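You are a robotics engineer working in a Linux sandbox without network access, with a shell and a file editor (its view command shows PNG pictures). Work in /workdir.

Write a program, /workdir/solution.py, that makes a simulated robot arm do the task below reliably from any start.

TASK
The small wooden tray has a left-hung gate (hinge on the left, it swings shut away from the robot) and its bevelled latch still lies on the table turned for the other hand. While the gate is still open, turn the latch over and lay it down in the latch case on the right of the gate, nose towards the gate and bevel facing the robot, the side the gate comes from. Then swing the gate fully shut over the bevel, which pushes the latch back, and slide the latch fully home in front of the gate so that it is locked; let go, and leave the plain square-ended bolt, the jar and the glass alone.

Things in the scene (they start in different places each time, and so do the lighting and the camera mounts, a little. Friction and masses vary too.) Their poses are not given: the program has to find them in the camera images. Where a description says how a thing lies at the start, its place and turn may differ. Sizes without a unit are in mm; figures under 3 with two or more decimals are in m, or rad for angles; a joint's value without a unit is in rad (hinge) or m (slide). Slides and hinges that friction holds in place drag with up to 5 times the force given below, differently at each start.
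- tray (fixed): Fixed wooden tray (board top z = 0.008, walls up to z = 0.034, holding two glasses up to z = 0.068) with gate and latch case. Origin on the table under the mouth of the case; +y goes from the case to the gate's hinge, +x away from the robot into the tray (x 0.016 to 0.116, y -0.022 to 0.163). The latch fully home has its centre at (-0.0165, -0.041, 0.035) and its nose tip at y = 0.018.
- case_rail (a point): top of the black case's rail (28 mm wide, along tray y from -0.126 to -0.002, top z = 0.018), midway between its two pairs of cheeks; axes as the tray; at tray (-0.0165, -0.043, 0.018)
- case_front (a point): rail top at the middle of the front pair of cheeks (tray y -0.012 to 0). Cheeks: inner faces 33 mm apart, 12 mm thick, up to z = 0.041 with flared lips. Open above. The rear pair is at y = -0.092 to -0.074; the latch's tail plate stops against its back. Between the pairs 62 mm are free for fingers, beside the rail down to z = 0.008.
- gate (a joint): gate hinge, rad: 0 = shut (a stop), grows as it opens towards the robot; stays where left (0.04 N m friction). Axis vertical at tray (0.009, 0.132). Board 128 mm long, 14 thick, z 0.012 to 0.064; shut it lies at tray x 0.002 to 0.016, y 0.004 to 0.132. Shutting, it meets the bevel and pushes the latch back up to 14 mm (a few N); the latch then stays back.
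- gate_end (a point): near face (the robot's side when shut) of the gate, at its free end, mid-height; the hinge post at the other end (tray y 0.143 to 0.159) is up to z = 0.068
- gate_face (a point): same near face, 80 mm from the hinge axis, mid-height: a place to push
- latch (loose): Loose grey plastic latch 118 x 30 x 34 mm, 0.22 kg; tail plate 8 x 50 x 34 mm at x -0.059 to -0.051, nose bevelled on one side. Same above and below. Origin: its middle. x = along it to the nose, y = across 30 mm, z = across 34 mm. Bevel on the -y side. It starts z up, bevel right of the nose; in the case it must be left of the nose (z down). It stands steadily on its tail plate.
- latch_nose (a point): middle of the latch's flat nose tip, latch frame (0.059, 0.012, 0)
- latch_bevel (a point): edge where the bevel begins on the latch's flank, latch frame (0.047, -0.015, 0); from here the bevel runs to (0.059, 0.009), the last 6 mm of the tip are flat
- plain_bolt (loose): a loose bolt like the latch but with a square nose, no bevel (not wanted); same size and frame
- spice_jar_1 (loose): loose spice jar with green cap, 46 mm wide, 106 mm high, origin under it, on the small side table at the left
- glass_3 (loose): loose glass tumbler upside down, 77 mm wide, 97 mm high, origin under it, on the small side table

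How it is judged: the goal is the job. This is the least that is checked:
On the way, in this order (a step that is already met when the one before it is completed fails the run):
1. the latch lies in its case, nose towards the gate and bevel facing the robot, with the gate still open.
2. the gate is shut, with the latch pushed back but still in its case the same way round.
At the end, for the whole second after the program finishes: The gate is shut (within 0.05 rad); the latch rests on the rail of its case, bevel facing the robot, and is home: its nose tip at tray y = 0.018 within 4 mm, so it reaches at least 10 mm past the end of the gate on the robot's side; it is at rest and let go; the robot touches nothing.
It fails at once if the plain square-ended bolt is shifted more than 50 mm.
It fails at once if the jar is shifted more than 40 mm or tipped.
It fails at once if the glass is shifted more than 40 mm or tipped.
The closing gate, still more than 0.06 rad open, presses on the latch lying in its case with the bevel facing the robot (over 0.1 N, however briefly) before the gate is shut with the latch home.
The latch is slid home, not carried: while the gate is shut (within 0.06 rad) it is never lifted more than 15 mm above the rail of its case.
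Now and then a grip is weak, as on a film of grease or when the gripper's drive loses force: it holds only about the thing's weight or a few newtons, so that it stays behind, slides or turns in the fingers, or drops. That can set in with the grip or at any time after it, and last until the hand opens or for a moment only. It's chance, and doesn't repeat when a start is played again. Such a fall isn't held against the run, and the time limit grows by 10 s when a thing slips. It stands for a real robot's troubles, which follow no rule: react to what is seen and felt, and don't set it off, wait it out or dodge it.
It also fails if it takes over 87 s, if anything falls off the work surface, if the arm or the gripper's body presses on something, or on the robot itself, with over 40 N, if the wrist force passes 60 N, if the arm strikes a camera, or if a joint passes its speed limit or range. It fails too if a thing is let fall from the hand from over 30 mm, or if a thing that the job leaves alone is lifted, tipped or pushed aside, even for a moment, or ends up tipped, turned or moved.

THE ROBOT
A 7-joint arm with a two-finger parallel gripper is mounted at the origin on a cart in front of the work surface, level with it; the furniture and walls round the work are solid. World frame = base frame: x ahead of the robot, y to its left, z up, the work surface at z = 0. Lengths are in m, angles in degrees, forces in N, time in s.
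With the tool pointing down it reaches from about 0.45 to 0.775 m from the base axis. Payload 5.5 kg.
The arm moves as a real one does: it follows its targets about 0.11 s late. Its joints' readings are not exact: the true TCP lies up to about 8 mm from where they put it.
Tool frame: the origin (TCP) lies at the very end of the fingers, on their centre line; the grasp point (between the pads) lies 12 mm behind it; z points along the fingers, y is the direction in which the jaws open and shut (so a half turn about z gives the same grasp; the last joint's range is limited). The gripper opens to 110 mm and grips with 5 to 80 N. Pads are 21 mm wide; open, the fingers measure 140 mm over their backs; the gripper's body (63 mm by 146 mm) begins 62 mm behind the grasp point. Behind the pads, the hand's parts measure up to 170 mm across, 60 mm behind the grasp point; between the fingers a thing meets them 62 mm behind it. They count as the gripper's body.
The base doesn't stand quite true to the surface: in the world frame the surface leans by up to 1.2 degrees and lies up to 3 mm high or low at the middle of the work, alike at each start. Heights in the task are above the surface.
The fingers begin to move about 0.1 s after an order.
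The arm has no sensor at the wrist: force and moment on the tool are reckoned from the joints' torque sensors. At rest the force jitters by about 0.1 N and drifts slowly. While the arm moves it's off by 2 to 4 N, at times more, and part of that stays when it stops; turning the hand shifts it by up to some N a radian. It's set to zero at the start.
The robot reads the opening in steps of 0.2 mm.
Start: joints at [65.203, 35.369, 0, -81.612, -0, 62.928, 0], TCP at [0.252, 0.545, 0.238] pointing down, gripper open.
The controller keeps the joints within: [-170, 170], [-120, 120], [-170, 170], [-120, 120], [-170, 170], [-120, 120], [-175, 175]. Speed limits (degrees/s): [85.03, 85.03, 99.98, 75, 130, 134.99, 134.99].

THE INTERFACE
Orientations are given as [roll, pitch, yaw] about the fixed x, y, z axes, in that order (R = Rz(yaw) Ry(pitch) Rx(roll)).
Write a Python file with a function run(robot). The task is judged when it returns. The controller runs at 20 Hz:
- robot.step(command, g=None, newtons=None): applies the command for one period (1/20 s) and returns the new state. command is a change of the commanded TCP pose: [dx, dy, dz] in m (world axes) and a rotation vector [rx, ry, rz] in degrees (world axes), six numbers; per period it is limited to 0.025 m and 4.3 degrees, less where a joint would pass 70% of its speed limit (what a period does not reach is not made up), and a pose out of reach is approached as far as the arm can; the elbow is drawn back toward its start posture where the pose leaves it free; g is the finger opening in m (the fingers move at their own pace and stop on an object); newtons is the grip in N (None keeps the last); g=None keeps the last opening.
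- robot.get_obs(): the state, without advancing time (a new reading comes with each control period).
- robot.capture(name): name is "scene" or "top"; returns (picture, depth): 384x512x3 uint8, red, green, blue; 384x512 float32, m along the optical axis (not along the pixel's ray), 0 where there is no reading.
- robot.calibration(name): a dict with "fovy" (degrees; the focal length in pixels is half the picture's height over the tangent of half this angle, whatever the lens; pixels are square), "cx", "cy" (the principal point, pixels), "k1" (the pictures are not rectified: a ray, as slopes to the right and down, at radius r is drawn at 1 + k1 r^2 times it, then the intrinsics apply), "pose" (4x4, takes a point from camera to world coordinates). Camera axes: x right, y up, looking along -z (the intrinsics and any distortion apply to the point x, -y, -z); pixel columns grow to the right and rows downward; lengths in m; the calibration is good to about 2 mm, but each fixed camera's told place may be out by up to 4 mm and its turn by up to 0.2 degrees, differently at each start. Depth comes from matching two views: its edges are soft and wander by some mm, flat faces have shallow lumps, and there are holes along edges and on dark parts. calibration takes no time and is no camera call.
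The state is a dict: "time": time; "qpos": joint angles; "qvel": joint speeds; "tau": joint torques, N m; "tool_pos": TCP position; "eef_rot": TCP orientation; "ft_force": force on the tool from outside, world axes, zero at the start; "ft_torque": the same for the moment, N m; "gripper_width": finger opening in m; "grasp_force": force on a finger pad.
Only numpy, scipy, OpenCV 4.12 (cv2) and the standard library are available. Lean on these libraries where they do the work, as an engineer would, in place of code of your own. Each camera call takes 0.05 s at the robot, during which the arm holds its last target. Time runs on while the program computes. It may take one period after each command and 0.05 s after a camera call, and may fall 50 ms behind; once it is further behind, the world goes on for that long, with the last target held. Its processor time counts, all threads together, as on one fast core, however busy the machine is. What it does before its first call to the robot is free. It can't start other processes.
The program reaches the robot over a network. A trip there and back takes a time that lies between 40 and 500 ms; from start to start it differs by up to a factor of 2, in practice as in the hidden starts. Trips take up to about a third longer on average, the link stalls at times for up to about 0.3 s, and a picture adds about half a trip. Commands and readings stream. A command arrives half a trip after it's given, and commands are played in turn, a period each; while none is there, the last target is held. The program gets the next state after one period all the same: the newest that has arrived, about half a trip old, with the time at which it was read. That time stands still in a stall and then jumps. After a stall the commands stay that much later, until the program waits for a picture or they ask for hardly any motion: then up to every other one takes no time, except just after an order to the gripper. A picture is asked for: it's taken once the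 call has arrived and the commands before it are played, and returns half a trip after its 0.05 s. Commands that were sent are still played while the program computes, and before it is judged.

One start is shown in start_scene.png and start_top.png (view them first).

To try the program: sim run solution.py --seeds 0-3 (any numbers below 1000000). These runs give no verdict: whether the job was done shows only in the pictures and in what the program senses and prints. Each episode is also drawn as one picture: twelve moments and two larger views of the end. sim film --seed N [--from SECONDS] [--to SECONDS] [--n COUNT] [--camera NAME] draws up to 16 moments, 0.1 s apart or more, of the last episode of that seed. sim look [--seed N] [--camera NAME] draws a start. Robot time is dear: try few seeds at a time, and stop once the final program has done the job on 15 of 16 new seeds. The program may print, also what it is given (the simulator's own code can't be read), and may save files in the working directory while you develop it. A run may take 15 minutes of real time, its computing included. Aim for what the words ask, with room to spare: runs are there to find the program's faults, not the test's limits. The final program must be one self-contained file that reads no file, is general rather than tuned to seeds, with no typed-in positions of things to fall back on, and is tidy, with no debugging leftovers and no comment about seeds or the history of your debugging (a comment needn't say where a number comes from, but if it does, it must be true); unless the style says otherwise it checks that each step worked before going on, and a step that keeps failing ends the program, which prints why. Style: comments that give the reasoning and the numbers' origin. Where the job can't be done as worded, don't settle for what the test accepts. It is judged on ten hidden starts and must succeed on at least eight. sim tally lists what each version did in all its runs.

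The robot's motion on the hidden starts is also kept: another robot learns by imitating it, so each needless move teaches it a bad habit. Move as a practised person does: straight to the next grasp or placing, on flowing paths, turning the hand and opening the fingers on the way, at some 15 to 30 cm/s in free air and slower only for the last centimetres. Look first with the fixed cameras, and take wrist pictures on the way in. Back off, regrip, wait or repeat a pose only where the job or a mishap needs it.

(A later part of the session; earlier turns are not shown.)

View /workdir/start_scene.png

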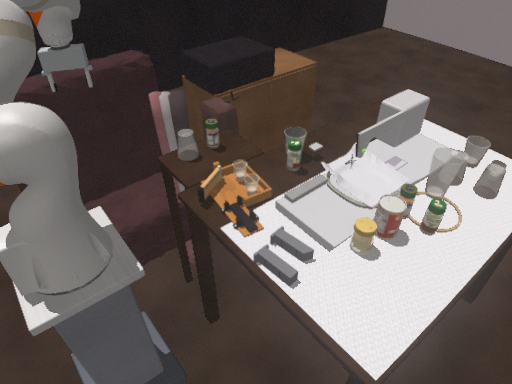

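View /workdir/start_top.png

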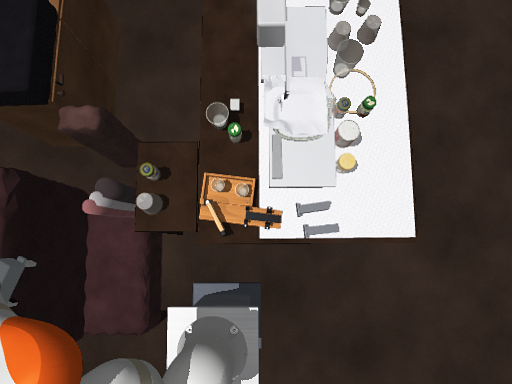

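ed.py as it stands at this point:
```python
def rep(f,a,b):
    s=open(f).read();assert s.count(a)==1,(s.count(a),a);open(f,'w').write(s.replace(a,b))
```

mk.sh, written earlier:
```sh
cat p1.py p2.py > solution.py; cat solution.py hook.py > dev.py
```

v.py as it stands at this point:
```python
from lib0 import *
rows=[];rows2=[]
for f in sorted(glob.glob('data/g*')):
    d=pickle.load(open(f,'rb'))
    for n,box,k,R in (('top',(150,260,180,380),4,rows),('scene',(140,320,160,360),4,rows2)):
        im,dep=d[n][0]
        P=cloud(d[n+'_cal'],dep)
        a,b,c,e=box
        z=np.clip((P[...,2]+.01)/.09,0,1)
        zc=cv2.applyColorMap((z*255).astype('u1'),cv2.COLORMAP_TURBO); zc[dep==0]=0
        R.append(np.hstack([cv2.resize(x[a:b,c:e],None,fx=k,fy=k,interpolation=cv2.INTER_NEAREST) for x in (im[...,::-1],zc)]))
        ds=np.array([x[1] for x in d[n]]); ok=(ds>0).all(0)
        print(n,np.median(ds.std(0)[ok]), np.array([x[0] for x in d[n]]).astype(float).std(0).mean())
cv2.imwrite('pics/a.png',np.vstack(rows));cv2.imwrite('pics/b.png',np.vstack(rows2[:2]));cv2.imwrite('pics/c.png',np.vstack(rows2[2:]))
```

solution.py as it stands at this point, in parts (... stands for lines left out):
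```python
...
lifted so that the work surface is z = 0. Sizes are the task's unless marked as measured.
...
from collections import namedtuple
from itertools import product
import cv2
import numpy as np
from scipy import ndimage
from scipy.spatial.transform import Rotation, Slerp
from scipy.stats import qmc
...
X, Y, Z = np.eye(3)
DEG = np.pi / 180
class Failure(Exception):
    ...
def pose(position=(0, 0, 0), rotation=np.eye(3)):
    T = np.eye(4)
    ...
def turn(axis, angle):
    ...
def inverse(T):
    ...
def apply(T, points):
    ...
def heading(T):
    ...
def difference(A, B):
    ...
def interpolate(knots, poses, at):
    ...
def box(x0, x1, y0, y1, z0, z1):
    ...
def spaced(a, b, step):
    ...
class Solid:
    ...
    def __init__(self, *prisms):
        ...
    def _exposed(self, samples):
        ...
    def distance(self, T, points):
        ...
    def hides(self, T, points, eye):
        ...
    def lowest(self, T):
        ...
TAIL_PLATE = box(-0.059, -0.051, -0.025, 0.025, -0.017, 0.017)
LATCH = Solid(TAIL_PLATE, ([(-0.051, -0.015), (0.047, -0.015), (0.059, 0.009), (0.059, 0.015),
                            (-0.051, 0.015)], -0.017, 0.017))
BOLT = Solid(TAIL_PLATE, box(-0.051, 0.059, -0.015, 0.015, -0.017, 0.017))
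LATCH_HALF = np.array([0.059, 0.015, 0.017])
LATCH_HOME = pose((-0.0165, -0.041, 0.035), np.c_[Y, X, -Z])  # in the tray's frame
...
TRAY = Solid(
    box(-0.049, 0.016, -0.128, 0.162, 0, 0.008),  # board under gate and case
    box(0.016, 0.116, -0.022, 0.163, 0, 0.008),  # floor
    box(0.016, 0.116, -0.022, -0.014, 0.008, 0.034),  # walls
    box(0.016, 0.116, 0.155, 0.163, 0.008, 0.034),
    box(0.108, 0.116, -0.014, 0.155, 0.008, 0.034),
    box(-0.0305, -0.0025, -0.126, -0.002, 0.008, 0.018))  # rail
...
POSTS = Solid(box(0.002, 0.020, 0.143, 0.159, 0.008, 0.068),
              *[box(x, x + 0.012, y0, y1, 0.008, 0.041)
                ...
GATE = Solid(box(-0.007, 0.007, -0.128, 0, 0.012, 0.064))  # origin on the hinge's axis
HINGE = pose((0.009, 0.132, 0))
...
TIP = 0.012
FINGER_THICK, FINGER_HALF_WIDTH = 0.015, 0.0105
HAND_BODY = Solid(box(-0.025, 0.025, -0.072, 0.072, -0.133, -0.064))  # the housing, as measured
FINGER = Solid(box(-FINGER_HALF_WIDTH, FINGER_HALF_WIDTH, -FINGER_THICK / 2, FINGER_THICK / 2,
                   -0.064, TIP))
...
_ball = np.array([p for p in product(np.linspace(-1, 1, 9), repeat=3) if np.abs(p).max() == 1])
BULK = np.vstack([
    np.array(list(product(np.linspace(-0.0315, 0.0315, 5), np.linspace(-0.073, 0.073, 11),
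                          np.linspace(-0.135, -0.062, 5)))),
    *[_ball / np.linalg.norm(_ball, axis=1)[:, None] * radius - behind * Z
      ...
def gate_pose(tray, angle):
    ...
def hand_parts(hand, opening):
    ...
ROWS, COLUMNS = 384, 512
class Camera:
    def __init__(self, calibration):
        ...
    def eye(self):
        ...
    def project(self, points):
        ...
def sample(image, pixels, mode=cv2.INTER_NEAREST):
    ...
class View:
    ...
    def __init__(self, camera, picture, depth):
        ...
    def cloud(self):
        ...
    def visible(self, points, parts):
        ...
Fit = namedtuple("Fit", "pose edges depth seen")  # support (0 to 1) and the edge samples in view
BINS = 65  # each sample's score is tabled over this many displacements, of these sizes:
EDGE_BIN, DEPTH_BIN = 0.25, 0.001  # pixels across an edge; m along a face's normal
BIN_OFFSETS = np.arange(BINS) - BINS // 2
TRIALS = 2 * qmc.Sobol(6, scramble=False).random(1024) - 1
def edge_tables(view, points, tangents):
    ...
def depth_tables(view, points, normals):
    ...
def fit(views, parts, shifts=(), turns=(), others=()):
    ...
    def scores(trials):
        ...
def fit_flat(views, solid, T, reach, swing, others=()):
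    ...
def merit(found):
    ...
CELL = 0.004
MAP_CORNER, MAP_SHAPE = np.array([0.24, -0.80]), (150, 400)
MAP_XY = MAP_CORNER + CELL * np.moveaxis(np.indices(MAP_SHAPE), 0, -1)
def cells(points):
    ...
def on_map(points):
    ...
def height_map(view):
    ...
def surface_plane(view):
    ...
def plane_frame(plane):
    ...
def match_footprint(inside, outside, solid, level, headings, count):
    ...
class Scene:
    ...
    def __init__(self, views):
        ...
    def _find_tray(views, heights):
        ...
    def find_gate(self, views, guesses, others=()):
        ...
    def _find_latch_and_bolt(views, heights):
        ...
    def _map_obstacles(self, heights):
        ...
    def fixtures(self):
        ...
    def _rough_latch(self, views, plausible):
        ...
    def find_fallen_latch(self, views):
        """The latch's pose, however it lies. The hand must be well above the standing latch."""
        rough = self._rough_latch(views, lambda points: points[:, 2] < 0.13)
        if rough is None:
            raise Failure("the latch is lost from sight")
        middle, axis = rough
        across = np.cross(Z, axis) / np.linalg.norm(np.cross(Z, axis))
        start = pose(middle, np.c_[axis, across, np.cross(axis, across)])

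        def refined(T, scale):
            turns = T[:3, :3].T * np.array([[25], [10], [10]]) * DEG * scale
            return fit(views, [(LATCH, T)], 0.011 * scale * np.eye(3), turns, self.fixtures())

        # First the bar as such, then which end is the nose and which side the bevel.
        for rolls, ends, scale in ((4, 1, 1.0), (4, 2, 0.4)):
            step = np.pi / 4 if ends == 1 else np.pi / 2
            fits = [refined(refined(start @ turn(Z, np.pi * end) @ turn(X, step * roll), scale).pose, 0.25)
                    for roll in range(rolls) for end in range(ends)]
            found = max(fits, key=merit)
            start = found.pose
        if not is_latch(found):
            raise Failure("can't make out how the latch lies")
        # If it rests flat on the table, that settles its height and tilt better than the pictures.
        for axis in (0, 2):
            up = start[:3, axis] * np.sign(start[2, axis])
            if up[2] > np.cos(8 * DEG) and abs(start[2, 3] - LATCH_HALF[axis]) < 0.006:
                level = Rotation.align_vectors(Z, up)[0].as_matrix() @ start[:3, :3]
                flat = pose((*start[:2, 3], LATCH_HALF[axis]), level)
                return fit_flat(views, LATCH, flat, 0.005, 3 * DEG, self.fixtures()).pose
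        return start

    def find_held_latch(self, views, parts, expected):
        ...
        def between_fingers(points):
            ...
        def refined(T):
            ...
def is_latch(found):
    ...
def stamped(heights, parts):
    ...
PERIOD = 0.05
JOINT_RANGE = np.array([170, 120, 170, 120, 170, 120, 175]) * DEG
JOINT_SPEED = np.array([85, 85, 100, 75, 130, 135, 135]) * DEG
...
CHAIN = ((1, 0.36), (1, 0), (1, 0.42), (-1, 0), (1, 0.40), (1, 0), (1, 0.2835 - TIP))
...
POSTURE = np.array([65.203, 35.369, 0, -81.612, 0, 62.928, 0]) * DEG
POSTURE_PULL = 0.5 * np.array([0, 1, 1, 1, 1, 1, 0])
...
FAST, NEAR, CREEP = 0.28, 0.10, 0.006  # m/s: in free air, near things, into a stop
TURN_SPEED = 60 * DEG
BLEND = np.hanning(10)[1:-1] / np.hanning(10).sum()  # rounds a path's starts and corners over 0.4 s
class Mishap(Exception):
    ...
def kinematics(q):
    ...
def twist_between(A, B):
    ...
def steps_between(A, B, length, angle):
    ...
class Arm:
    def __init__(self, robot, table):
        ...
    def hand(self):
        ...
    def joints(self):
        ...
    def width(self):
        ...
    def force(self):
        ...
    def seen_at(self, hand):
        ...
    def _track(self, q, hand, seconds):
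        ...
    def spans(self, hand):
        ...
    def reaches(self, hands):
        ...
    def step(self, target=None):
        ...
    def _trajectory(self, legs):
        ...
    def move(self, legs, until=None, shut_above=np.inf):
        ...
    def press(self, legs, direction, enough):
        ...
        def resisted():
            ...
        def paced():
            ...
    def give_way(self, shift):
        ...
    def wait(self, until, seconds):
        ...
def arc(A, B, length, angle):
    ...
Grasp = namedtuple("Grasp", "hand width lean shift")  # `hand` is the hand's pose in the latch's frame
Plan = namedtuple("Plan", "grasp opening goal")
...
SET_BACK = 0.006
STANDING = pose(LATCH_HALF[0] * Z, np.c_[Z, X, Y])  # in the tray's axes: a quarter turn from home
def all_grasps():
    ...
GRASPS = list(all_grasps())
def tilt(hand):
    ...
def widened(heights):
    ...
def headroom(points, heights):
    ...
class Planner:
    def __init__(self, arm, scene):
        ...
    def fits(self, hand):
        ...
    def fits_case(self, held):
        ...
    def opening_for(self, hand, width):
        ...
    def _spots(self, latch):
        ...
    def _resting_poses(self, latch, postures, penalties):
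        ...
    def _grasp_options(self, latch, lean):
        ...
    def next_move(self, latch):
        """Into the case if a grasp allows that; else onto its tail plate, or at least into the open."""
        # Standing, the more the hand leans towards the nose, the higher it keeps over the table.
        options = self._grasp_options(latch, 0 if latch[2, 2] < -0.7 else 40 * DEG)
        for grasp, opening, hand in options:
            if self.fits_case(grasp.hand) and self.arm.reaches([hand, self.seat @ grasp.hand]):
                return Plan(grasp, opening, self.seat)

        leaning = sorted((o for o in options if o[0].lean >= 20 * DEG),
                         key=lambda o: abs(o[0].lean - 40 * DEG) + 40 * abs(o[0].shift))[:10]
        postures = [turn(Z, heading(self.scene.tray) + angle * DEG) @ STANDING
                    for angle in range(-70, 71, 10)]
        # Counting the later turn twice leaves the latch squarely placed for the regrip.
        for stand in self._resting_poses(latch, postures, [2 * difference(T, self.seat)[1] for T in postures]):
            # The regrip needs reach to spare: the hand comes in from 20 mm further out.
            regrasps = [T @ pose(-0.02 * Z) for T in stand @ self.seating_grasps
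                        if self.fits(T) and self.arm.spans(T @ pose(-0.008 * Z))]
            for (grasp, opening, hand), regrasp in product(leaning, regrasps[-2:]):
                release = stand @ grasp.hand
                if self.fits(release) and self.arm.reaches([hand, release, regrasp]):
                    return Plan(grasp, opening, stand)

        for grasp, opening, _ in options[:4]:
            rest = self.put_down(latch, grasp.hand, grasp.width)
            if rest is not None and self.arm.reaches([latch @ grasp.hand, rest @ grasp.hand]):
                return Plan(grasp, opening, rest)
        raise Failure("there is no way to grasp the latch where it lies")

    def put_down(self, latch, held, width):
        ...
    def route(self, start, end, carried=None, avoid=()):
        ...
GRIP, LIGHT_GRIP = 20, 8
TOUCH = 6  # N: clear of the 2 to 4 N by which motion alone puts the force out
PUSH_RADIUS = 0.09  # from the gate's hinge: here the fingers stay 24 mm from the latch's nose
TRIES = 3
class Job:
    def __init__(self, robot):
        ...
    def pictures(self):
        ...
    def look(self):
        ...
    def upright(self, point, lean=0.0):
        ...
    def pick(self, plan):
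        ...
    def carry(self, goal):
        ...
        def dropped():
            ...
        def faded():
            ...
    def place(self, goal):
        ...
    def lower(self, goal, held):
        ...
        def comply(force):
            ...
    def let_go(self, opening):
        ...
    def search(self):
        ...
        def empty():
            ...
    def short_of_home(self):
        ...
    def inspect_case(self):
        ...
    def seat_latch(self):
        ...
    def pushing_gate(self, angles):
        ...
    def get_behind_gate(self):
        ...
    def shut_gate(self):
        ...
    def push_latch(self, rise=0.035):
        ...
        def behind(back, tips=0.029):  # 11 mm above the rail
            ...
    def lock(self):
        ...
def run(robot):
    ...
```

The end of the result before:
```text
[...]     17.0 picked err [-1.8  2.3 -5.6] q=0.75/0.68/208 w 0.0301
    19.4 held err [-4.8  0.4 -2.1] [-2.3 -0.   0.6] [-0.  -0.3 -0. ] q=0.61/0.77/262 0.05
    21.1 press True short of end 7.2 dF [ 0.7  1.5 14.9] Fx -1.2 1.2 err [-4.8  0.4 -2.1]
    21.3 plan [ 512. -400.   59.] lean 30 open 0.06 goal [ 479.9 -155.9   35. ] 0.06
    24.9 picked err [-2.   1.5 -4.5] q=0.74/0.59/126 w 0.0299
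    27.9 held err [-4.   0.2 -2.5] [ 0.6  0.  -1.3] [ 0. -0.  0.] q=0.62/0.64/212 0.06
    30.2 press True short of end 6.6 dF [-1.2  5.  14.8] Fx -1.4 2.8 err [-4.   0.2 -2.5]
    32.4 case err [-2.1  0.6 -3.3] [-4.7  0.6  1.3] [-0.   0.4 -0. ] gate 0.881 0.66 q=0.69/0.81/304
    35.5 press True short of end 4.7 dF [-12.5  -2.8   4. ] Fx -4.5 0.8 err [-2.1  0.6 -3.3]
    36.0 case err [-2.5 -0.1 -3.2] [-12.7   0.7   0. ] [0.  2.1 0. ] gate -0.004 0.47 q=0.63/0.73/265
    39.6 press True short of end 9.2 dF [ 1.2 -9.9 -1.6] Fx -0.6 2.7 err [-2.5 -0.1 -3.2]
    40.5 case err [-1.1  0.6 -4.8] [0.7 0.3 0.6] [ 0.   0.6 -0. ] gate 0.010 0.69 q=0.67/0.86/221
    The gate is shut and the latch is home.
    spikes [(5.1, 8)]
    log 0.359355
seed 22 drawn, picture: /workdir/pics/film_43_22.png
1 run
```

```bash
cd /workdir; awk 'length>108{print FILENAME":"FNR": "length}' p1.py p2.py; python3 -m pyflakes solution.py 2>&1 | head -3; sed -n '/- the job$/,$p' solution.py
```

```text
p2.py:312: 111
p2.py:474: 109
# ----------------------------------------------------------------------------------------- the job

# The latch weighs 2.2 N. Held like this it slides in the fingers well below the wrist's limit.
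GRIP, LIGHT_GRIP = 20, 8
TOUCH = 6  # N: clear of the 2 to 4 N by which motion alone puts the force out
PUSH_RADIUS = 0.09  # from the gate's hinge: here the fingers stay 24 mm from the latch's nose
TRIES = 3


class Job:
    def __init__(self, robot):
        self.robot = robot
        for attempt in range(1, TRIES + 1):
            self.cameras = {name: Camera(robot.calibration(name)) for name in ("scene", "top")}
            try:
                self.scene = Scene(self.pictures())
                break
            except Failure:
                if attempt == TRIES:
                    raise
        self.arm = Arm(robot, self.scene.table)
        self.planner = Planner(self.arm, self.scene)
        self.latch = self.scene.latch  # its pose as last known

    def pictures(self):
        return [View(camera, *self.robot.capture(name)) for name, camera in self.cameras.items()]

    def look(self):
        """Takes pictures and corrects the hand's position by them. Returns them and its parts."""
        arm = self.arm
        arm.step()
        views = self.pictures()
        arm.state = self.robot.get_obs()
        hand = arm.hand
        for reach in (0.014, 0.003):
            found = fit(views, hand_parts(hand, arm.width), reach * np.eye(3),
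                        others=[(LATCH, self.latch)])
            hand = found.pose
        if found.seen > 100 and found.edges > 0.3:
            arm.seen_at(hand)
        return views, hand_parts(arm.hand, arm.width)

    def upright(self, point, lean=0.0):
        """The hand at a point of the tray, jaws along its x, the wrist leaning away from the robot."""
        hands = [self.scene.tray @ pose(point) @ turn(Y, lean) @ pose(rotation=np.c_[s * Y, s * X, -Z])
                 for s in (1, -1)]
        return min(hands, key=lambda hand: difference(hand, self.arm.target)[1])

    # ---- turning the latch over and seating it

    def pick(self, plan):
        arm, grasp = self.arm, plan.grasp
        hand = self.latch @ grasp.hand
        arm.opening = plan.opening
        astride = difference(arm.target, hand)[0] < 0.04
        if astride and arm.target[:3, 1] @ hand[:3, 1] > np.cos(10 * DEG):
            # The open fingers stay beside the standing latch; drawn back by 22 mm, the gripper's
            # body passes 20 mm over its nose.
            swing = steps_between(arm.target, hand, 1, 6 * DEG)
            legs = [(T @ pose(-min(0.022, 0.008 * (i + 1)) * Z), FAST) for i, T in enumerate(swing)]
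        else:
            clear = arm.target @ pose(-0.055 * astride * Z)
            ready = hand @ pose(-0.055 * Z)  # the tips are just short of the latch
            legs = [(clear, NEAR), *self.planner.route(clear, ready, avoid=[(LATCH, self.latch)]),
                    (ready, NEAR)]
        arm.move(legs)

        views, parts = self.look()
        found = fit_flat(views, LATCH, self.latch, 0.006, 4 * DEG, parts)
        if is_latch(found):
            self.latch = found.pose
        elif found.seen > 40:  # if the arm hides it, the fingers' opening will tell
            raise Mishap("the latch isn't where it was")
        hand = self.latch @ grasp.hand
        free = arm.force
        if arm.move([(hand @ pose(-0.008 * Z), NEAR), (hand, NEAR / 2)],
                    lambda: np.linalg.norm(arm.force - free) > 2 * TOUCH):
            arm.step(arm.hand)
            raise Mishap("the fingers met something on their way round the latch")

        arm.opening, arm.grip = 0.0, GRIP
        if not arm.wait(lambda: arm.state["grasp_force"] > 0.8 * GRIP
                        and abs(arm.width - grasp.width) < 0.003, 1.2):
            raise Mishap("the fingers got no firm grip")

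    def carry(self, goal):
        """Brings the latch above the goal and sees how it sits.

        Returns the hand's pose in the latch's frame, or None if the grip faded while lifting.
        """
        arm, start, width = self.arm, self.arm.target, self.arm.width
        carried = inverse(start) @ self.latch
        fresh, arm.grip = arm.state["grasp_force"] > 0.8 * GRIP, GRIP

        def dropped():
            return arm.width < width - 0.006

        def faded():
            return fresh and arm.state["grasp_force"] < 0.7 * GRIP and difference(start, arm.hand)[0] < 0.012

        if arm.move(self.planner.route(start, goal @ inverse(carried), carried),
                    lambda: dropped() or faded()) and not dropped():
            return None
        self.latch = arm.target @ carried
        if not dropped():
            views, parts = self.look()
            seen = self.scene.find_held_latch(views, parts, arm.target @ carried)
            if not dropped():
                self.latch = arm.target @ carried if seen is None else seen
                return inverse(self.latch) @ arm.target
        raise Mishap("the latch slipped out of the fingers")

    def place(self, goal):
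        """Puts the latch at the goal or, if it slips too far for that, on the table; True if seated."""
        arm, planner = self.arm, self.planner
        origin, held = self.latch, inverse(self.latch) @ arm.target
        for attempt in range(1, TRIES + 1):
            before, held = held, self.carry(goal)
            if held is None:
                print("The grip is weak.")
                held = before
                if attempt == 1:  # barely lifted: it is best put back and gripped afresh
                    goal = origin
                    self.lower(goal, held)
                    break
                self.latch = arm.target @ inverse(held)
                continue
            slid, turned = difference(before, held)
            # Less than this is measuring error. One that keeps creeping is lowered in the end.
            if max(slid / 0.008, turned / (5 * DEG)) > (1 if attempt < TRIES else 2.5):
                print(f"The latch slid {slid * 1000:.0f} mm and turned {turned / DEG:.0f} degrees.")
                if not (goal is planner.seat and attempt == 1 and planner.fits_case(held)):
                    goal = planner.put_down(self.latch, held, arm.width)
                    if goal is None:
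                        raise Mishap("the latch sits badly in the fingers")
            elif self.lower(goal, held):
                break
        else:
            raise Mishap("the latch won't go down where it should")
        self.latch = goal
        if goal is planner.seat:
            self.let_go(arm.width + 0.012)
        else:
            self.let_go(planner.opening_for(arm.target, arm.width) or arm.width + 0.006)
        return goal is planner.seat

    def lower(self, goal, held):
        """Lowers the latch until it is felt to rest; False if it is caught on the way."""
        arm, hand = self.arm, goal @ held
        jaws, width = hand[:3, 1], arm.width
        stages = [(0.005, NEAR / 2), (-0.006, CREEP)]  # height above the goal, speed
        if goal is self.planner.seat:
            # Square above the cheeks (23 mm over the rail), then gently through their flared lips.
            stages = [(0.028, NEAR), (0.012, 0.025), (0.002, NEAR / 2), (-0.008, CREEP)]

        def comply(force):
            if arm.width < width - 0.006:
                raise Mishap("the latch slipped out of the fingers")
            # 0.02 mm/N a period takes out a quarter of a side load: stable with four periods' delay.
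            side = force @ jaws
            arm.give_way(2e-5 * (side - np.clip(side, -2.5, 2.5)) * jaws)
            if arm.hand[2, 3] - hand[2, 3] > 0.008:
                return force[2] > 2 * TOUCH  # rubbing past a lip is no touch-down
            arm.grip = LIGHT_GRIP  # softens the touch
            return force[2] > TOUCH

        arm.press([(pose(height * Z) @ hand, speed) for height, speed in stages], -Z, comply)
        self.latch = arm.target @ inverse(held)
        return arm.target[2, 3] - hand[2, 3] < 0.007

    def let_go(self, opening):
        arm, width = self.arm, self.arm.width
        arm.opening, arm.grip = opening, GRIP
        if not arm.wait(lambda: arm.width > width + 0.004, 2):
            raise Failure("the fingers don't open")

    def search(self):
        """After a mishap: lets go, lifts the hand out of the cameras' way and finds the latch."""
        arm = self.arm

        def empty():
            return arm.width < 0.02

        if arm.opening == 0 and not arm.wait(empty, 0.3):
            # Still in the fingers, if weakly: it is set down, not dropped.
            drop = max(LATCH.lowest(self.latch), 0) + 0.002
            arm.grip = LIGHT_GRIP
            arm.press([(pose(-drop * Z) @ arm.target, 3 * CREEP)], -Z,
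                      lambda force: force[2] > TOUCH or empty())
            self.let_go(arm.width + 0.012)
        # Both cameras see past an arm that is 0.25 m to the left of the latch.
        x, y, _ = apply(inverse(self.scene.tray), self.latch[:3, 3])
        aside = self.upright((max(x, 0), y + 0.25, 0.2))
        clear = arm.target @ pose(-0.06 * Z)
        if not arm.spans(clear):
            clear = pose(0.08 * Z) @ arm.target
        arm.move([(clear, NEAR), (pose((*clear[:2, 3], max(clear[2, 3], 0.15)), clear[:3, :3]), FAST),
                  (aside, FAST)])
        self.latch = self.scene.find_fallen_latch(self.look()[0])

    def short_of_home(self):
        """How far back from home the latch lies in its case; None if it doesn't lie in it."""
        local = inverse(self.scene.tray @ LATCH_HOME) @ self.latch
        ahead, aside, below = local[:3, 3]
        # From 29 mm back its nose has left the front cheeks; the rest is the measurement's error.
        inside = -0.029 < ahead < 0.007 and abs(aside) < 0.006 and -0.004 < below < 0.008
        return -ahead if inside and difference(local, pose())[1] < 8 * DEG else None

    def inspect_case(self):
        """Updates the latch's pose and the gate's angle from new pictures."""
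        views, parts = self.look()
        scene = self.scene
        for scale in (1, 0.3):
            axes = self.latch[:3, :3].T * scale
            found = fit(views, [(LATCH, self.latch)], axes * [[0.011], [0.002], [0.008]],
                        [8 * DEG * axes[1]], parts + scene.fixtures())
            self.latch = found.pose
        if not is_latch(found) or self.short_of_home() is None:
            raise Mishap("the latch doesn't lie in its case")
        angle = scene.find_gate(views, scene.gate_angle + np.array([-0.15, 0, 0.15]),
                                parts + [(LATCH, self.latch)])
        if angle is not None:  # in the hand's shadow it may not show; then it is as last seen or felt
            scene.gate_angle = angle

    def seat_latch(self):
        """Ends with the latch seen in its case and the shut fingers behind the open gate."""
        lost = False
        for _ in range(2 + 2 * TRIES):  # two moves when all goes well
            try:
                if lost:
                    self.search()
                seated = lost and self.short_of_home() is not None
                lost = False
                if not seated:
                    plan = self.planner.next_move(self.latch)
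                    self.pick(plan)
                    seated = self.place(plan.goal)
                elif self.short_of_home() > 0.010:
                    self.push_latch()
                if seated:
                    self.get_behind_gate()
                    self.inspect_case()
                    if self.short_of_home() > 0.010:  # so far back, the gate would barely meet the bevel
                        self.push_latch()
                        self.get_behind_gate()
                    return
            except Mishap as mishap:
                print(f"Looking for the latch again: {mishap}.")
                lost = True
        raise Failure("the latch could not be laid in its case")

    # ---- shutting and locking the gate

    def pushing_gate(self, angles):
        """The hand's poses in which the shut fingers' corner touches the gate at these angles."""
        # The tips are only 18 mm below the gate's top, to keep the gripper's body above glass and jar.
        points = [apply(gate_pose(pose(), angle), np.array([-0.007, -PUSH_RADIUS, 0.046 + TIP]))
                  - (FINGER_THICK, -FINGER_HALF_WIDTH, 0) for angle in angles]
        for lean in np.arange(0, 25, 4) * DEG:  # the open gate is too near the base for an upright hand
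            hands = [self.upright(point, lean) for point in points]
            if all(map(self.arm.spans, hands)):
                return hands
        raise Failure("the gate is out of reach")

    def get_behind_gate(self):
        ready, = self.pushing_gate([self.scene.gate_angle + 0.17])  # 15 mm from it
        legs = self.planner.route(self.arm.target, ready, avoid=[(LATCH, self.latch)])
        self.arm.move(legs + [(ready, NEAR)], shut_above=self.latch[2, 3] + LATCH_HALF[2] + TIP + 0.008)

    def shut_gate(self):
        arm, scene = self.arm, self.scene
        forward = scene.tray[:3, 0]
        for newtons in (10, 15, 20):  # hinge and bevel take some 5 N; if they stall it, push harder
            # The gate meets the bevel below 0.38 rad; the path ends 8 mm past the stop.
            angles = [*np.arange(scene.gate_angle + 0.05, 0.08, -0.06), 0.03, -0.09]
            speeds = [CREEP if angle < 0 else 0.05 if angle < 0.35 else 0.15 for angle in angles]
            speeds[:3] = np.minimum(speeds[:3], 0.06)  # no slap at the first touch
            *hands, shut = self.pushing_gate([*angles, 0])
            stopped = arm.press(list(zip(hands, speeds)), forward, lambda force: -force @ forward > newtons)
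            scene.gate_angle = felt_angle = max((shut - arm.hand)[:3, 3] @ forward, 0) / PUSH_RADIUS
            arm.move([(pose(-0.006 * forward) @ arm.target, NEAR)])
            self.latch = scene.tray @ LATCH_HOME @ pose(-0.012 * X)
            self.inspect_case()
            # Touch and sight are each good to about 0.02 rad. The proof is that the latch goes home.
            if stopped and (felt_angle + scene.gate_angle) / 2 < 0.04:
                return
        raise Failure("the gate won't shut")

    def push_latch(self, rise=0.035):
        """Pushes the tail plate towards the rear cheeks and lifts the hand; True if a stop was felt."""
        arm, tray = self.arm, self.scene.tray

        def behind(back, tips=0.029):  # 11 mm above the rail
            x, y, _ = LATCH_HOME[:3, 3]
            return self.upright((x, y - LATCH_HALF[0] - FINGER_HALF_WIDTH - back, tips + TIP))

        back = self.short_of_home()
        ready = behind(back + 0.015, 0.044)  # past the tray's end, stay higher than the plain bolt
        avoid = [(LATCH, self.latch), *self.scene.fixtures()]
        arm.move(self.planner.route(arm.target, ready, avoid=avoid) + [(ready, NEAR)])
        legs = [(behind(back + 0.007), NEAR), (behind(0.006), 0.05), (behind(-0.007), CREEP)]
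        stopped = arm.press(legs, tray[:3, 1], lambda force: -force @ tray[:3, 1] > TOUCH)
        back = (behind(0) - arm.hand)[:3, 3] @ tray[:3, 1]
        self.latch = tray @ LATCH_HOME @ pose(-max(back, 0) * X)
        away = pose(-0.012 * tray[:3, 1] + 0.005 * Z) @ arm.target  # off the plate before rising
        arm.move([(away, NEAR), (pose(rise * Z) @ away, FAST)])
        return stopped

    def lock(self):
        for _ in range(TRIES):
            stopped = self.push_latch(rise=0.11)  # high enough for the side camera to see under it
            self.inspect_case()
            if stopped and self.short_of_home() < 0.003 and self.scene.gate_angle < 0.05:
                return
            if self.short_of_home() > 0.008:  # its nose has run against the end of the gate
                self.get_behind_gate()
                self.shut_gate()
        raise Failure("the latch won't slide home")


def run(robot):
    try:
        job = Job(robot)
        job.seat_latch()
        job.shut_gate()
        job.lock()
        print("The gate is shut and the latch is home.")
    except (Failure, Mishap) as reason:
        print(f"Giving up: {reason}.")
```

```bash
cd /workdir; python3 - <<'E'
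from ed import rep
f='p2.py'
rep(f,"""# The latch weighs 2.2 N. Held like this it slides in the fingers well below the wrist's limit.
GRIP, LIGHT_GRIP = 20, 8""","""# The latch weighs 2.2 N. It slides in the fingers at about twice the grip, below the wrist's limit.
GRIP, LIGHT_GRIP = 18, 8""")
rep(f,"""        for stand in self._resting_poses(latch, postures, [2 * difference(T, self.seat)[1] for T in postures]):""","""        later_turns = [2 * difference(T, self.seat)[1] for T in postures]
        for stand in self._resting_poses(latch, postures, later_turns):""")
rep(f,"""            return fresh and arm.state["grasp_force"] < 0.7 * GRIP and difference(start, arm.hand)[0] < 0.012""","""            lifting = difference(start, arm.hand)[0] < 0.012
            return firm and lifting and arm.state["grasp_force"] < 0.7 * GRIP""")
rep(f,"fresh, arm.grip =","firm, arm.grip =")
rep(f,"forward, lambda force: -force @ forward > newtons)","forward,\n                                lambda force: -force @ forward > newtons)")
rep(f,"    def pick(self, plan):\n",'    def pick(self, plan):\n        """Goes to the latch, looks once more from just short of it, and grips it."""\n')
rep(f,"    def lock(self):\n",'    def lock(self):\n        """Slides the latch home, until that is both felt and seen."""\n')
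rep(f,"    def shut_gate(self):\n",'    def shut_gate(self):\n        """Pushes the gate along its arc, over the bevel and against its stop."""\n')
rep(f,"""        # Standing, the more the hand leans towards the nose, the higher it keeps over the table.
""","""        # One that is already turned over is taken upright. On a standing one, the more the hand
        # leans towards the nose, the higher it keeps over the table.
""")
rep('p1.py',"""        for rolls, ends, scale in ((4, 1, 1.0), (4, 2, 0.4)):
            step = np.pi / 4 if ends == 1 else np.pi / 2
            fits = [refined(refined(start @ turn(Z, np.pi * end) @ turn(X, step * roll), scale).pose, 0.25)
                    for roll in range(rolls) for end in range(ends)]
            found = max(fits, key=merit)
""","""        for ends, rolls, scale in (((0,), (0, 45, 90, 135), 1), ((0, 180), (0, 90, 180, 270), 0.4)):
            guesses = [start @ turn(Z, end * DEG) @ turn(X, roll * DEG) for end in ends for roll in rolls]
            found = max((refined(refined(T, scale).pose, 0.25) for T in guesses), key=merit)
""")
E
sh mk.sh; md5sum solution.py; sim run solution.py --seeds 100-103
```

```text
d16f0cf23971f2a01f8e5c773bd29ba7  solution.py
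seed 100: ran (35.49 s, 0.92 s of it while the program computed)
  peaks (forces smoothed over 0.04 s; joint_speed as a share of its limit): {'wrist_N': 24.66, 'joint_speed': 0.6}
  printed:
    The grip is weak.
    The gate is shut and the latch is home.
seed 101: ran (33.58 s, 1.0 s of it while the program computed)
  peaks (forces smoothed over 0.04 s; joint_speed as a share of its limit): {'wrist_N': 23.24, 'joint_speed': 0.62}
  printed:
    The gate is shut and the latch is home.
seed 102: ran (36.04 s, 0.88 s of it while the program computed)
  peaks (forces smoothed over 0.04 s; joint_speed as a share of its limit): {'wrist_N': 14.23, 'joint_speed': 0.62}
  printed:
    The grip is weak.
    The gate is shut and the latch is home.
seed 103: ran (32.82 s, 0.94 s of it while the program computed)
  peaks (forces smoothed over 0.04 s; joint_speed as a share of its limit): {'wrist_N': 15.47, 'joint_speed': 0.66}
  printed:
    The gate is shut and the latch is home.
seed 100 drawn, picture: /workdir/pics/film_47_100.png
seed 101 drawn, picture: /workdir/pics/film_47_101.png
seed 102 drawn, picture: /workdir/pics/film_47_102.png
seed 103 drawn, picture: /workdir/pics/film_47_103.png
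4 run
```

View /workdir/pics/film_47_101.png

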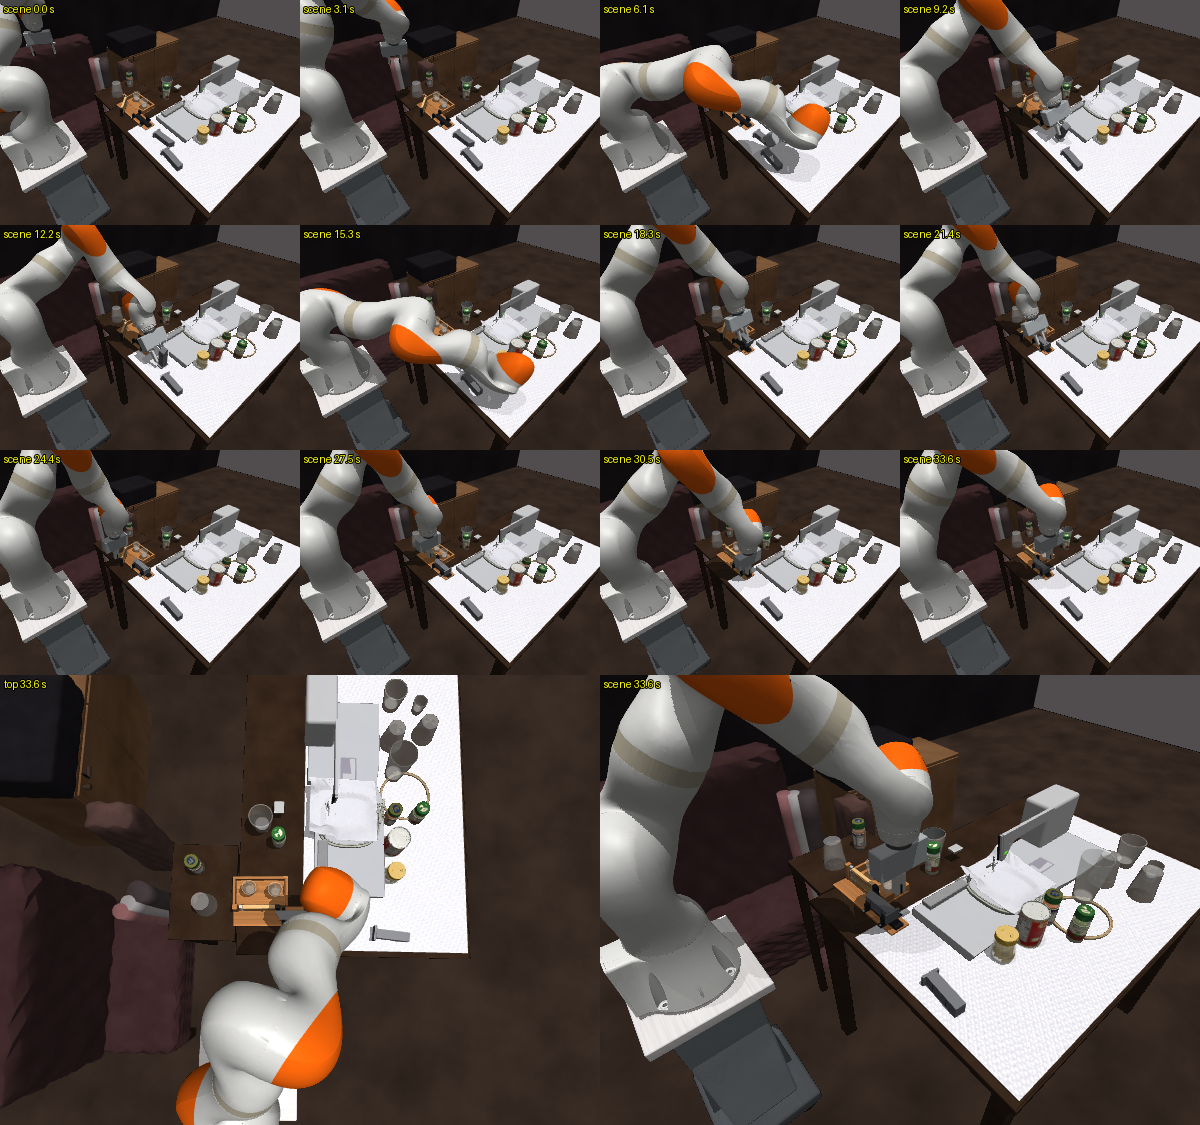

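```bash
cd /workdir; sim run solution.py --seeds 104-109 | grep -v "printed\|drawn"
```

```text
seed 104: ran (33.18 s, 0.85 s of it while the program computed)
  peaks (forces smoothed over 0.04 s; joint_speed as a share of its limit): {'wrist_N': 22.82, 'joint_speed': 0.61}
    The gate is shut and the latch is home.
seed 105: ran (33.4 s, 0.81 s of it while the program computed)
  peaks (forces smoothed over 0.04 s; joint_speed as a share of its limit): {'wrist_N': 19.04, 'joint_speed': 0.62}
    The gate is shut and the latch is home.
seed 106: ran (37.64 s, 0.89 s of it while the program computed)
  peaks (forces smoothed over 0.04 s; joint_speed as a share of its limit): {'wrist_N': 20.32, 'joint_speed': 0.61}
    The grip is weak.
    The gate is shut and the latch is home.
seed 107: ran (32.3 s, 0.84 s of it while the program computed)
  peaks (forces smoothed over 0.04 s; joint_speed as a share of its limit): {'wrist_N': 18.61, 'joint_speed': 0.61}
    The gate is shut and the latch is home.
seed 108: ran (31.74 s, 0.82 s of it while the program computed)
  peaks (forces smoothed over 0.04 s; joint_speed as a share of its limit): {'wrist_N': 23.94, 'joint_speed': 0.61}
    The gate is shut and the latch is home.
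seed 109: ran (32.17 s, 0.92 s of it while the program computed)
  peaks (forces smoothed over 0.04 s; joint_speed as a share of its limit): {'wrist_N': 17.21, 'joint_speed': 0.6}
    The gate is shut and the latch is home.
6 run
```

```bash
cd /workdir; md5sum solution.py; sim run solution.py --seeds 110-115 | grep -v "printed\|drawn"; python3 - <<'E'
import cv2,glob,numpy as np
R=[]
for s in range(100,116):
    im=cv2.imread(sorted(glob.glob('pics/film_*_%d.png'%s))[-1])
    a=cv2.resize(im[860:960,215:335],None,fx=3,fy=3,interpolation=cv2.INTER_CUBIC);a=(255*(a/255)**.7).astype('u1')
    b=np.vstack([cv2.resize(x[60:190,100:230],(150,150)) for x in(im[:225,:300],im[450:675,900:])])
    o=np.hstack([a,b]);cv2.putText(o,str(s),(4,20),0,.7,(0,255,0),2);R.append(o)
cv2.imwrite('pics/a.png',np.vstack([np.hstack(R[i:i+4]) for i in range(0,16,4)]))
E
sim tally
```

View /workdir/pics/a.png

```text
d16f0cf23971f2a01f8e5c773bd29ba7  solution.py
seed 110: ran (32.61 s, 0.97 s of it while the program computed)
  peaks (forces smoothed over 0.04 s; joint_speed as a share of its limit): {'wrist_N': 17.43, 'joint_speed': 0.61}
    The gate is shut and the latch is home.
seed 111: ran (31.43 s, 0.9 s of it while the program computed)
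  peaks (forces smoothed over 0.04 s; joint_speed as a share of its limit): {'wrist_N': 15.35, 'joint_speed': 0.6}
    The gate is shut and the latch is home.
seed 112: ran (32.45 s, 0.92 s of it while the program computed)
  peaks (forces smoothed over 0.04 s; joint_speed as a share of its limit): {'wrist_N': 16.55, 'joint_speed': 0.61}
    The gate is shut and the latch is home.
seed 113: ran (45.48 s, 1.32 s of it while the program computed)
  peaks (forces smoothed over 0.04 s; joint_speed as a share of its limit): {'wrist_N': 17.12, 'joint_speed': 0.62}
    Looking for the latch again: the latch slipped out of the fingers.
    The gate is shut and the latch is home.
seed 114: ran (35.58 s, 0.85 s of it while the program computed)
  peaks (forces smoothed over 0.04 s; joint_speed as a share of its limit): {'wrist_N': 16.66, 'joint_speed': 0.62}
    The grip is weak.
    The gate is shut and the latch is home.
seed 115: ran (31.88 s, 0.88 s of it while the program computed)
  peaks (forces smoothed over 0.04 s; joint_speed as a share of its limit): {'wrist_N': 15.68, 'joint_speed': 0.61}
    The gate is shut and the latch is home.
6 run
versions 1-7: 28 runs
version 8, dev.py: 1 runs, on seeds 3; peak wrist force 15 N, highest fall 0 mm, largest shift of a thing to be left alone 0 mm
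version 9, dev.py: 5 runs, on seeds 5-9; peak wrist force 30 N, highest fall 0 mm, largest shift of a thing to be left alone 0 mm
version 10, inj.py: 1 runs, on seeds 8; peak wrist force 18 N, highest fall 9 mm, largest shift of a thing to be left alone 0 mm
version 11, inj.py: 1 runs, on seeds 12; peak wrist force 18 N, highest fall 0 mm, largest shift of a thing to be left alone 0 mm
version 12, inj.py: 1 runs, on seeds 15; peak wrist force 15 N, highest fall 10 mm, largest shift of a thing to be left alone 0 mm
version 13, inj.py: 1 runs, on seeds 17; peak wrist force 23 N, highest fall 0 mm, largest shift of a thing to be left alone 0 mm
version 14, inj.py: 1 runs, on seeds 15; peak wrist force 4 N, highest fall 15 mm, largest shift of a thing to be left alone 0 mm
version 15, inj.py: 1 runs, on seeds 16; peak wrist force 17 N, highest fall 10 mm, largest shift of a thing to be left alone 0 mm
version 16, inj.py: 1 runs, on seeds 21; peak wrist force 22 N, highest fall 51 mm, largest shift of a thing to be left alone 0 mm
version 17, inj.py: 1 runs, on seeds 15; peak wrist force 18 N, highest fall 24 mm, largest shift of a thing to be left alone 0 mm
version 18, inj.py: 1 runs, on seeds 22; peak wrist force 15 N, highest fall 9 mm, largest shift of a thing to be left alone 0 mm
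version 19, solution.py as it stands: 16 runs, on seeds 100-115; peak wrist force 25 N, highest fall 0 mm, largest shift of a thing to be left alone 0 mm
```

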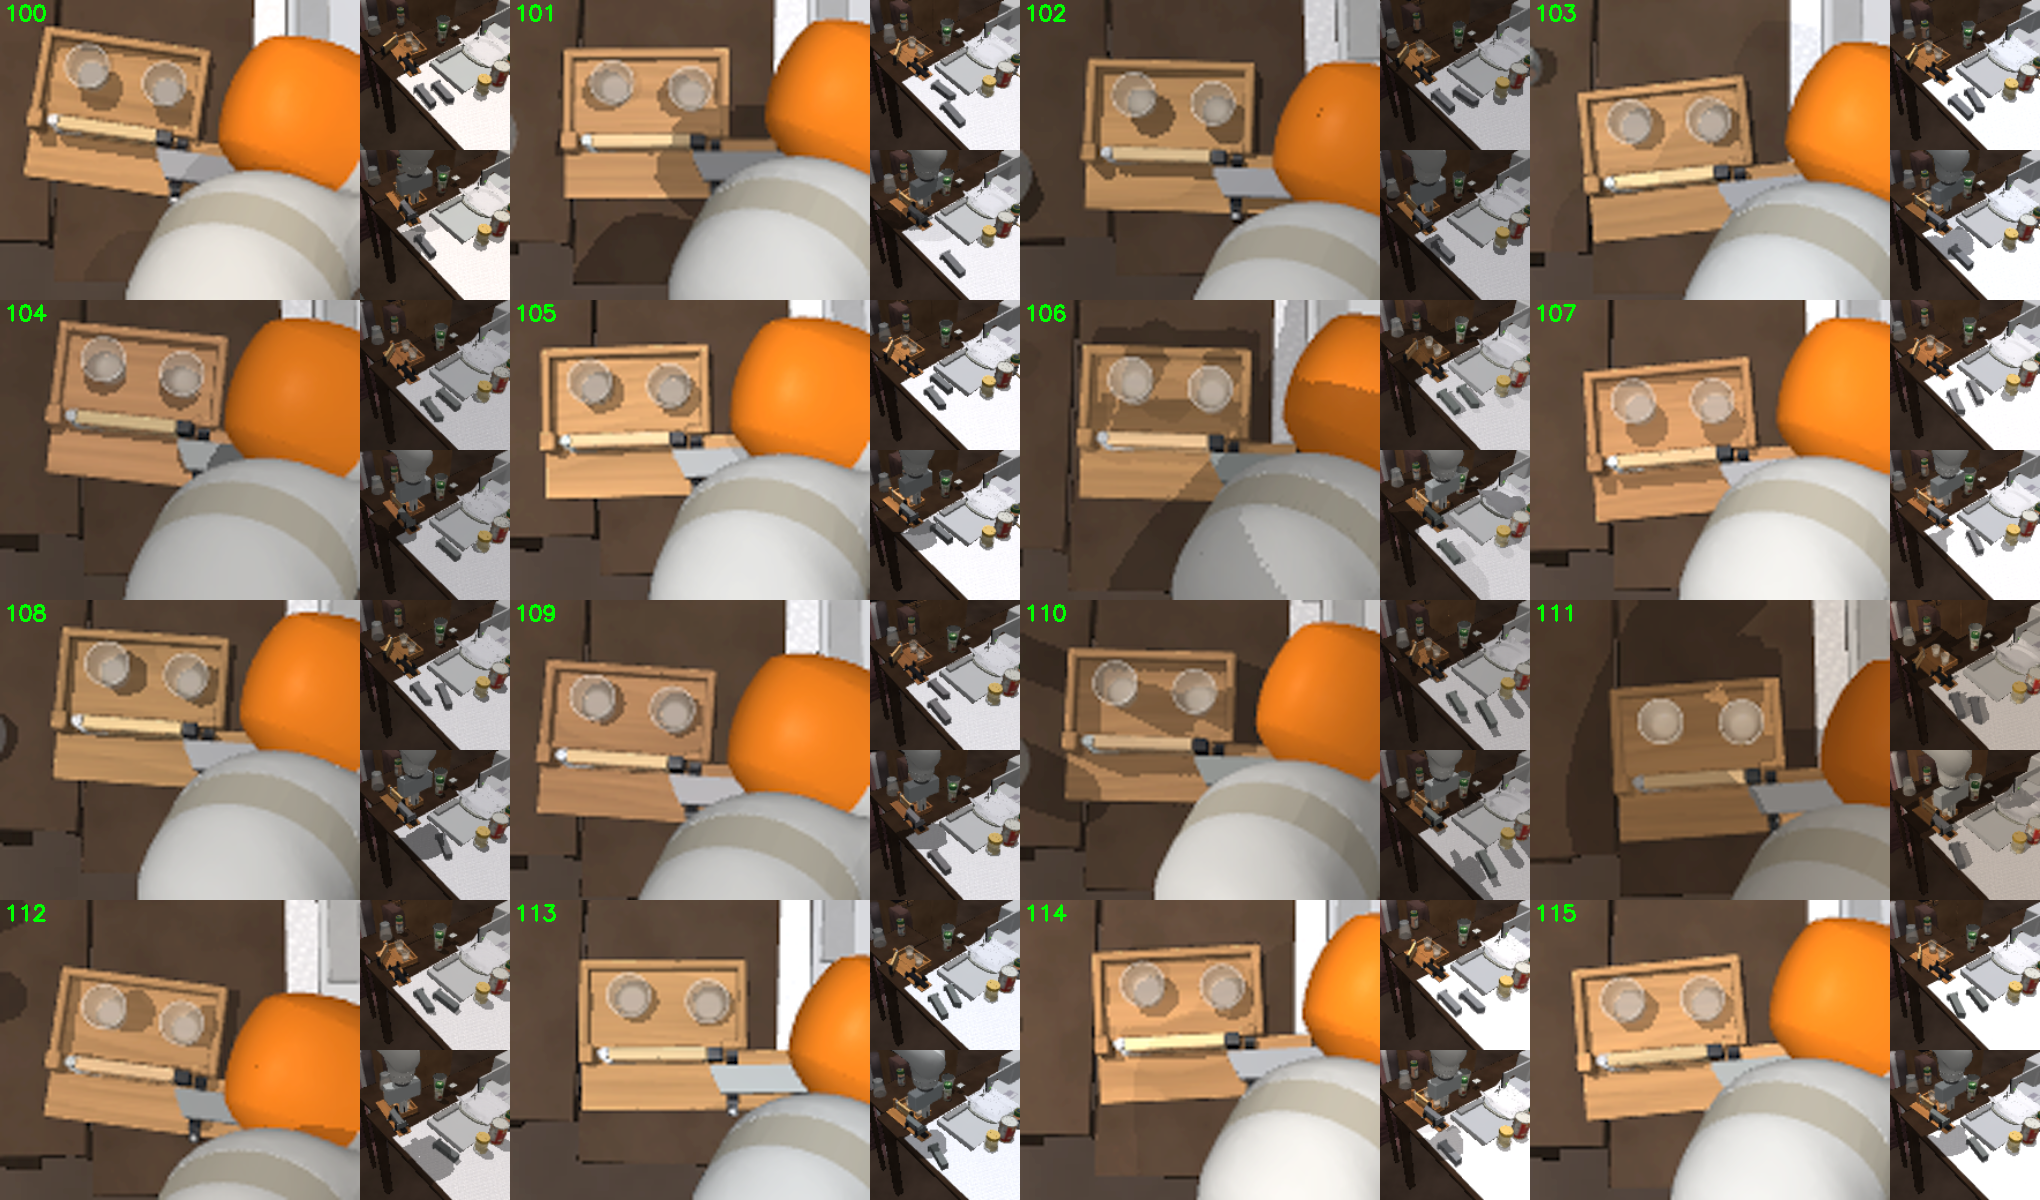

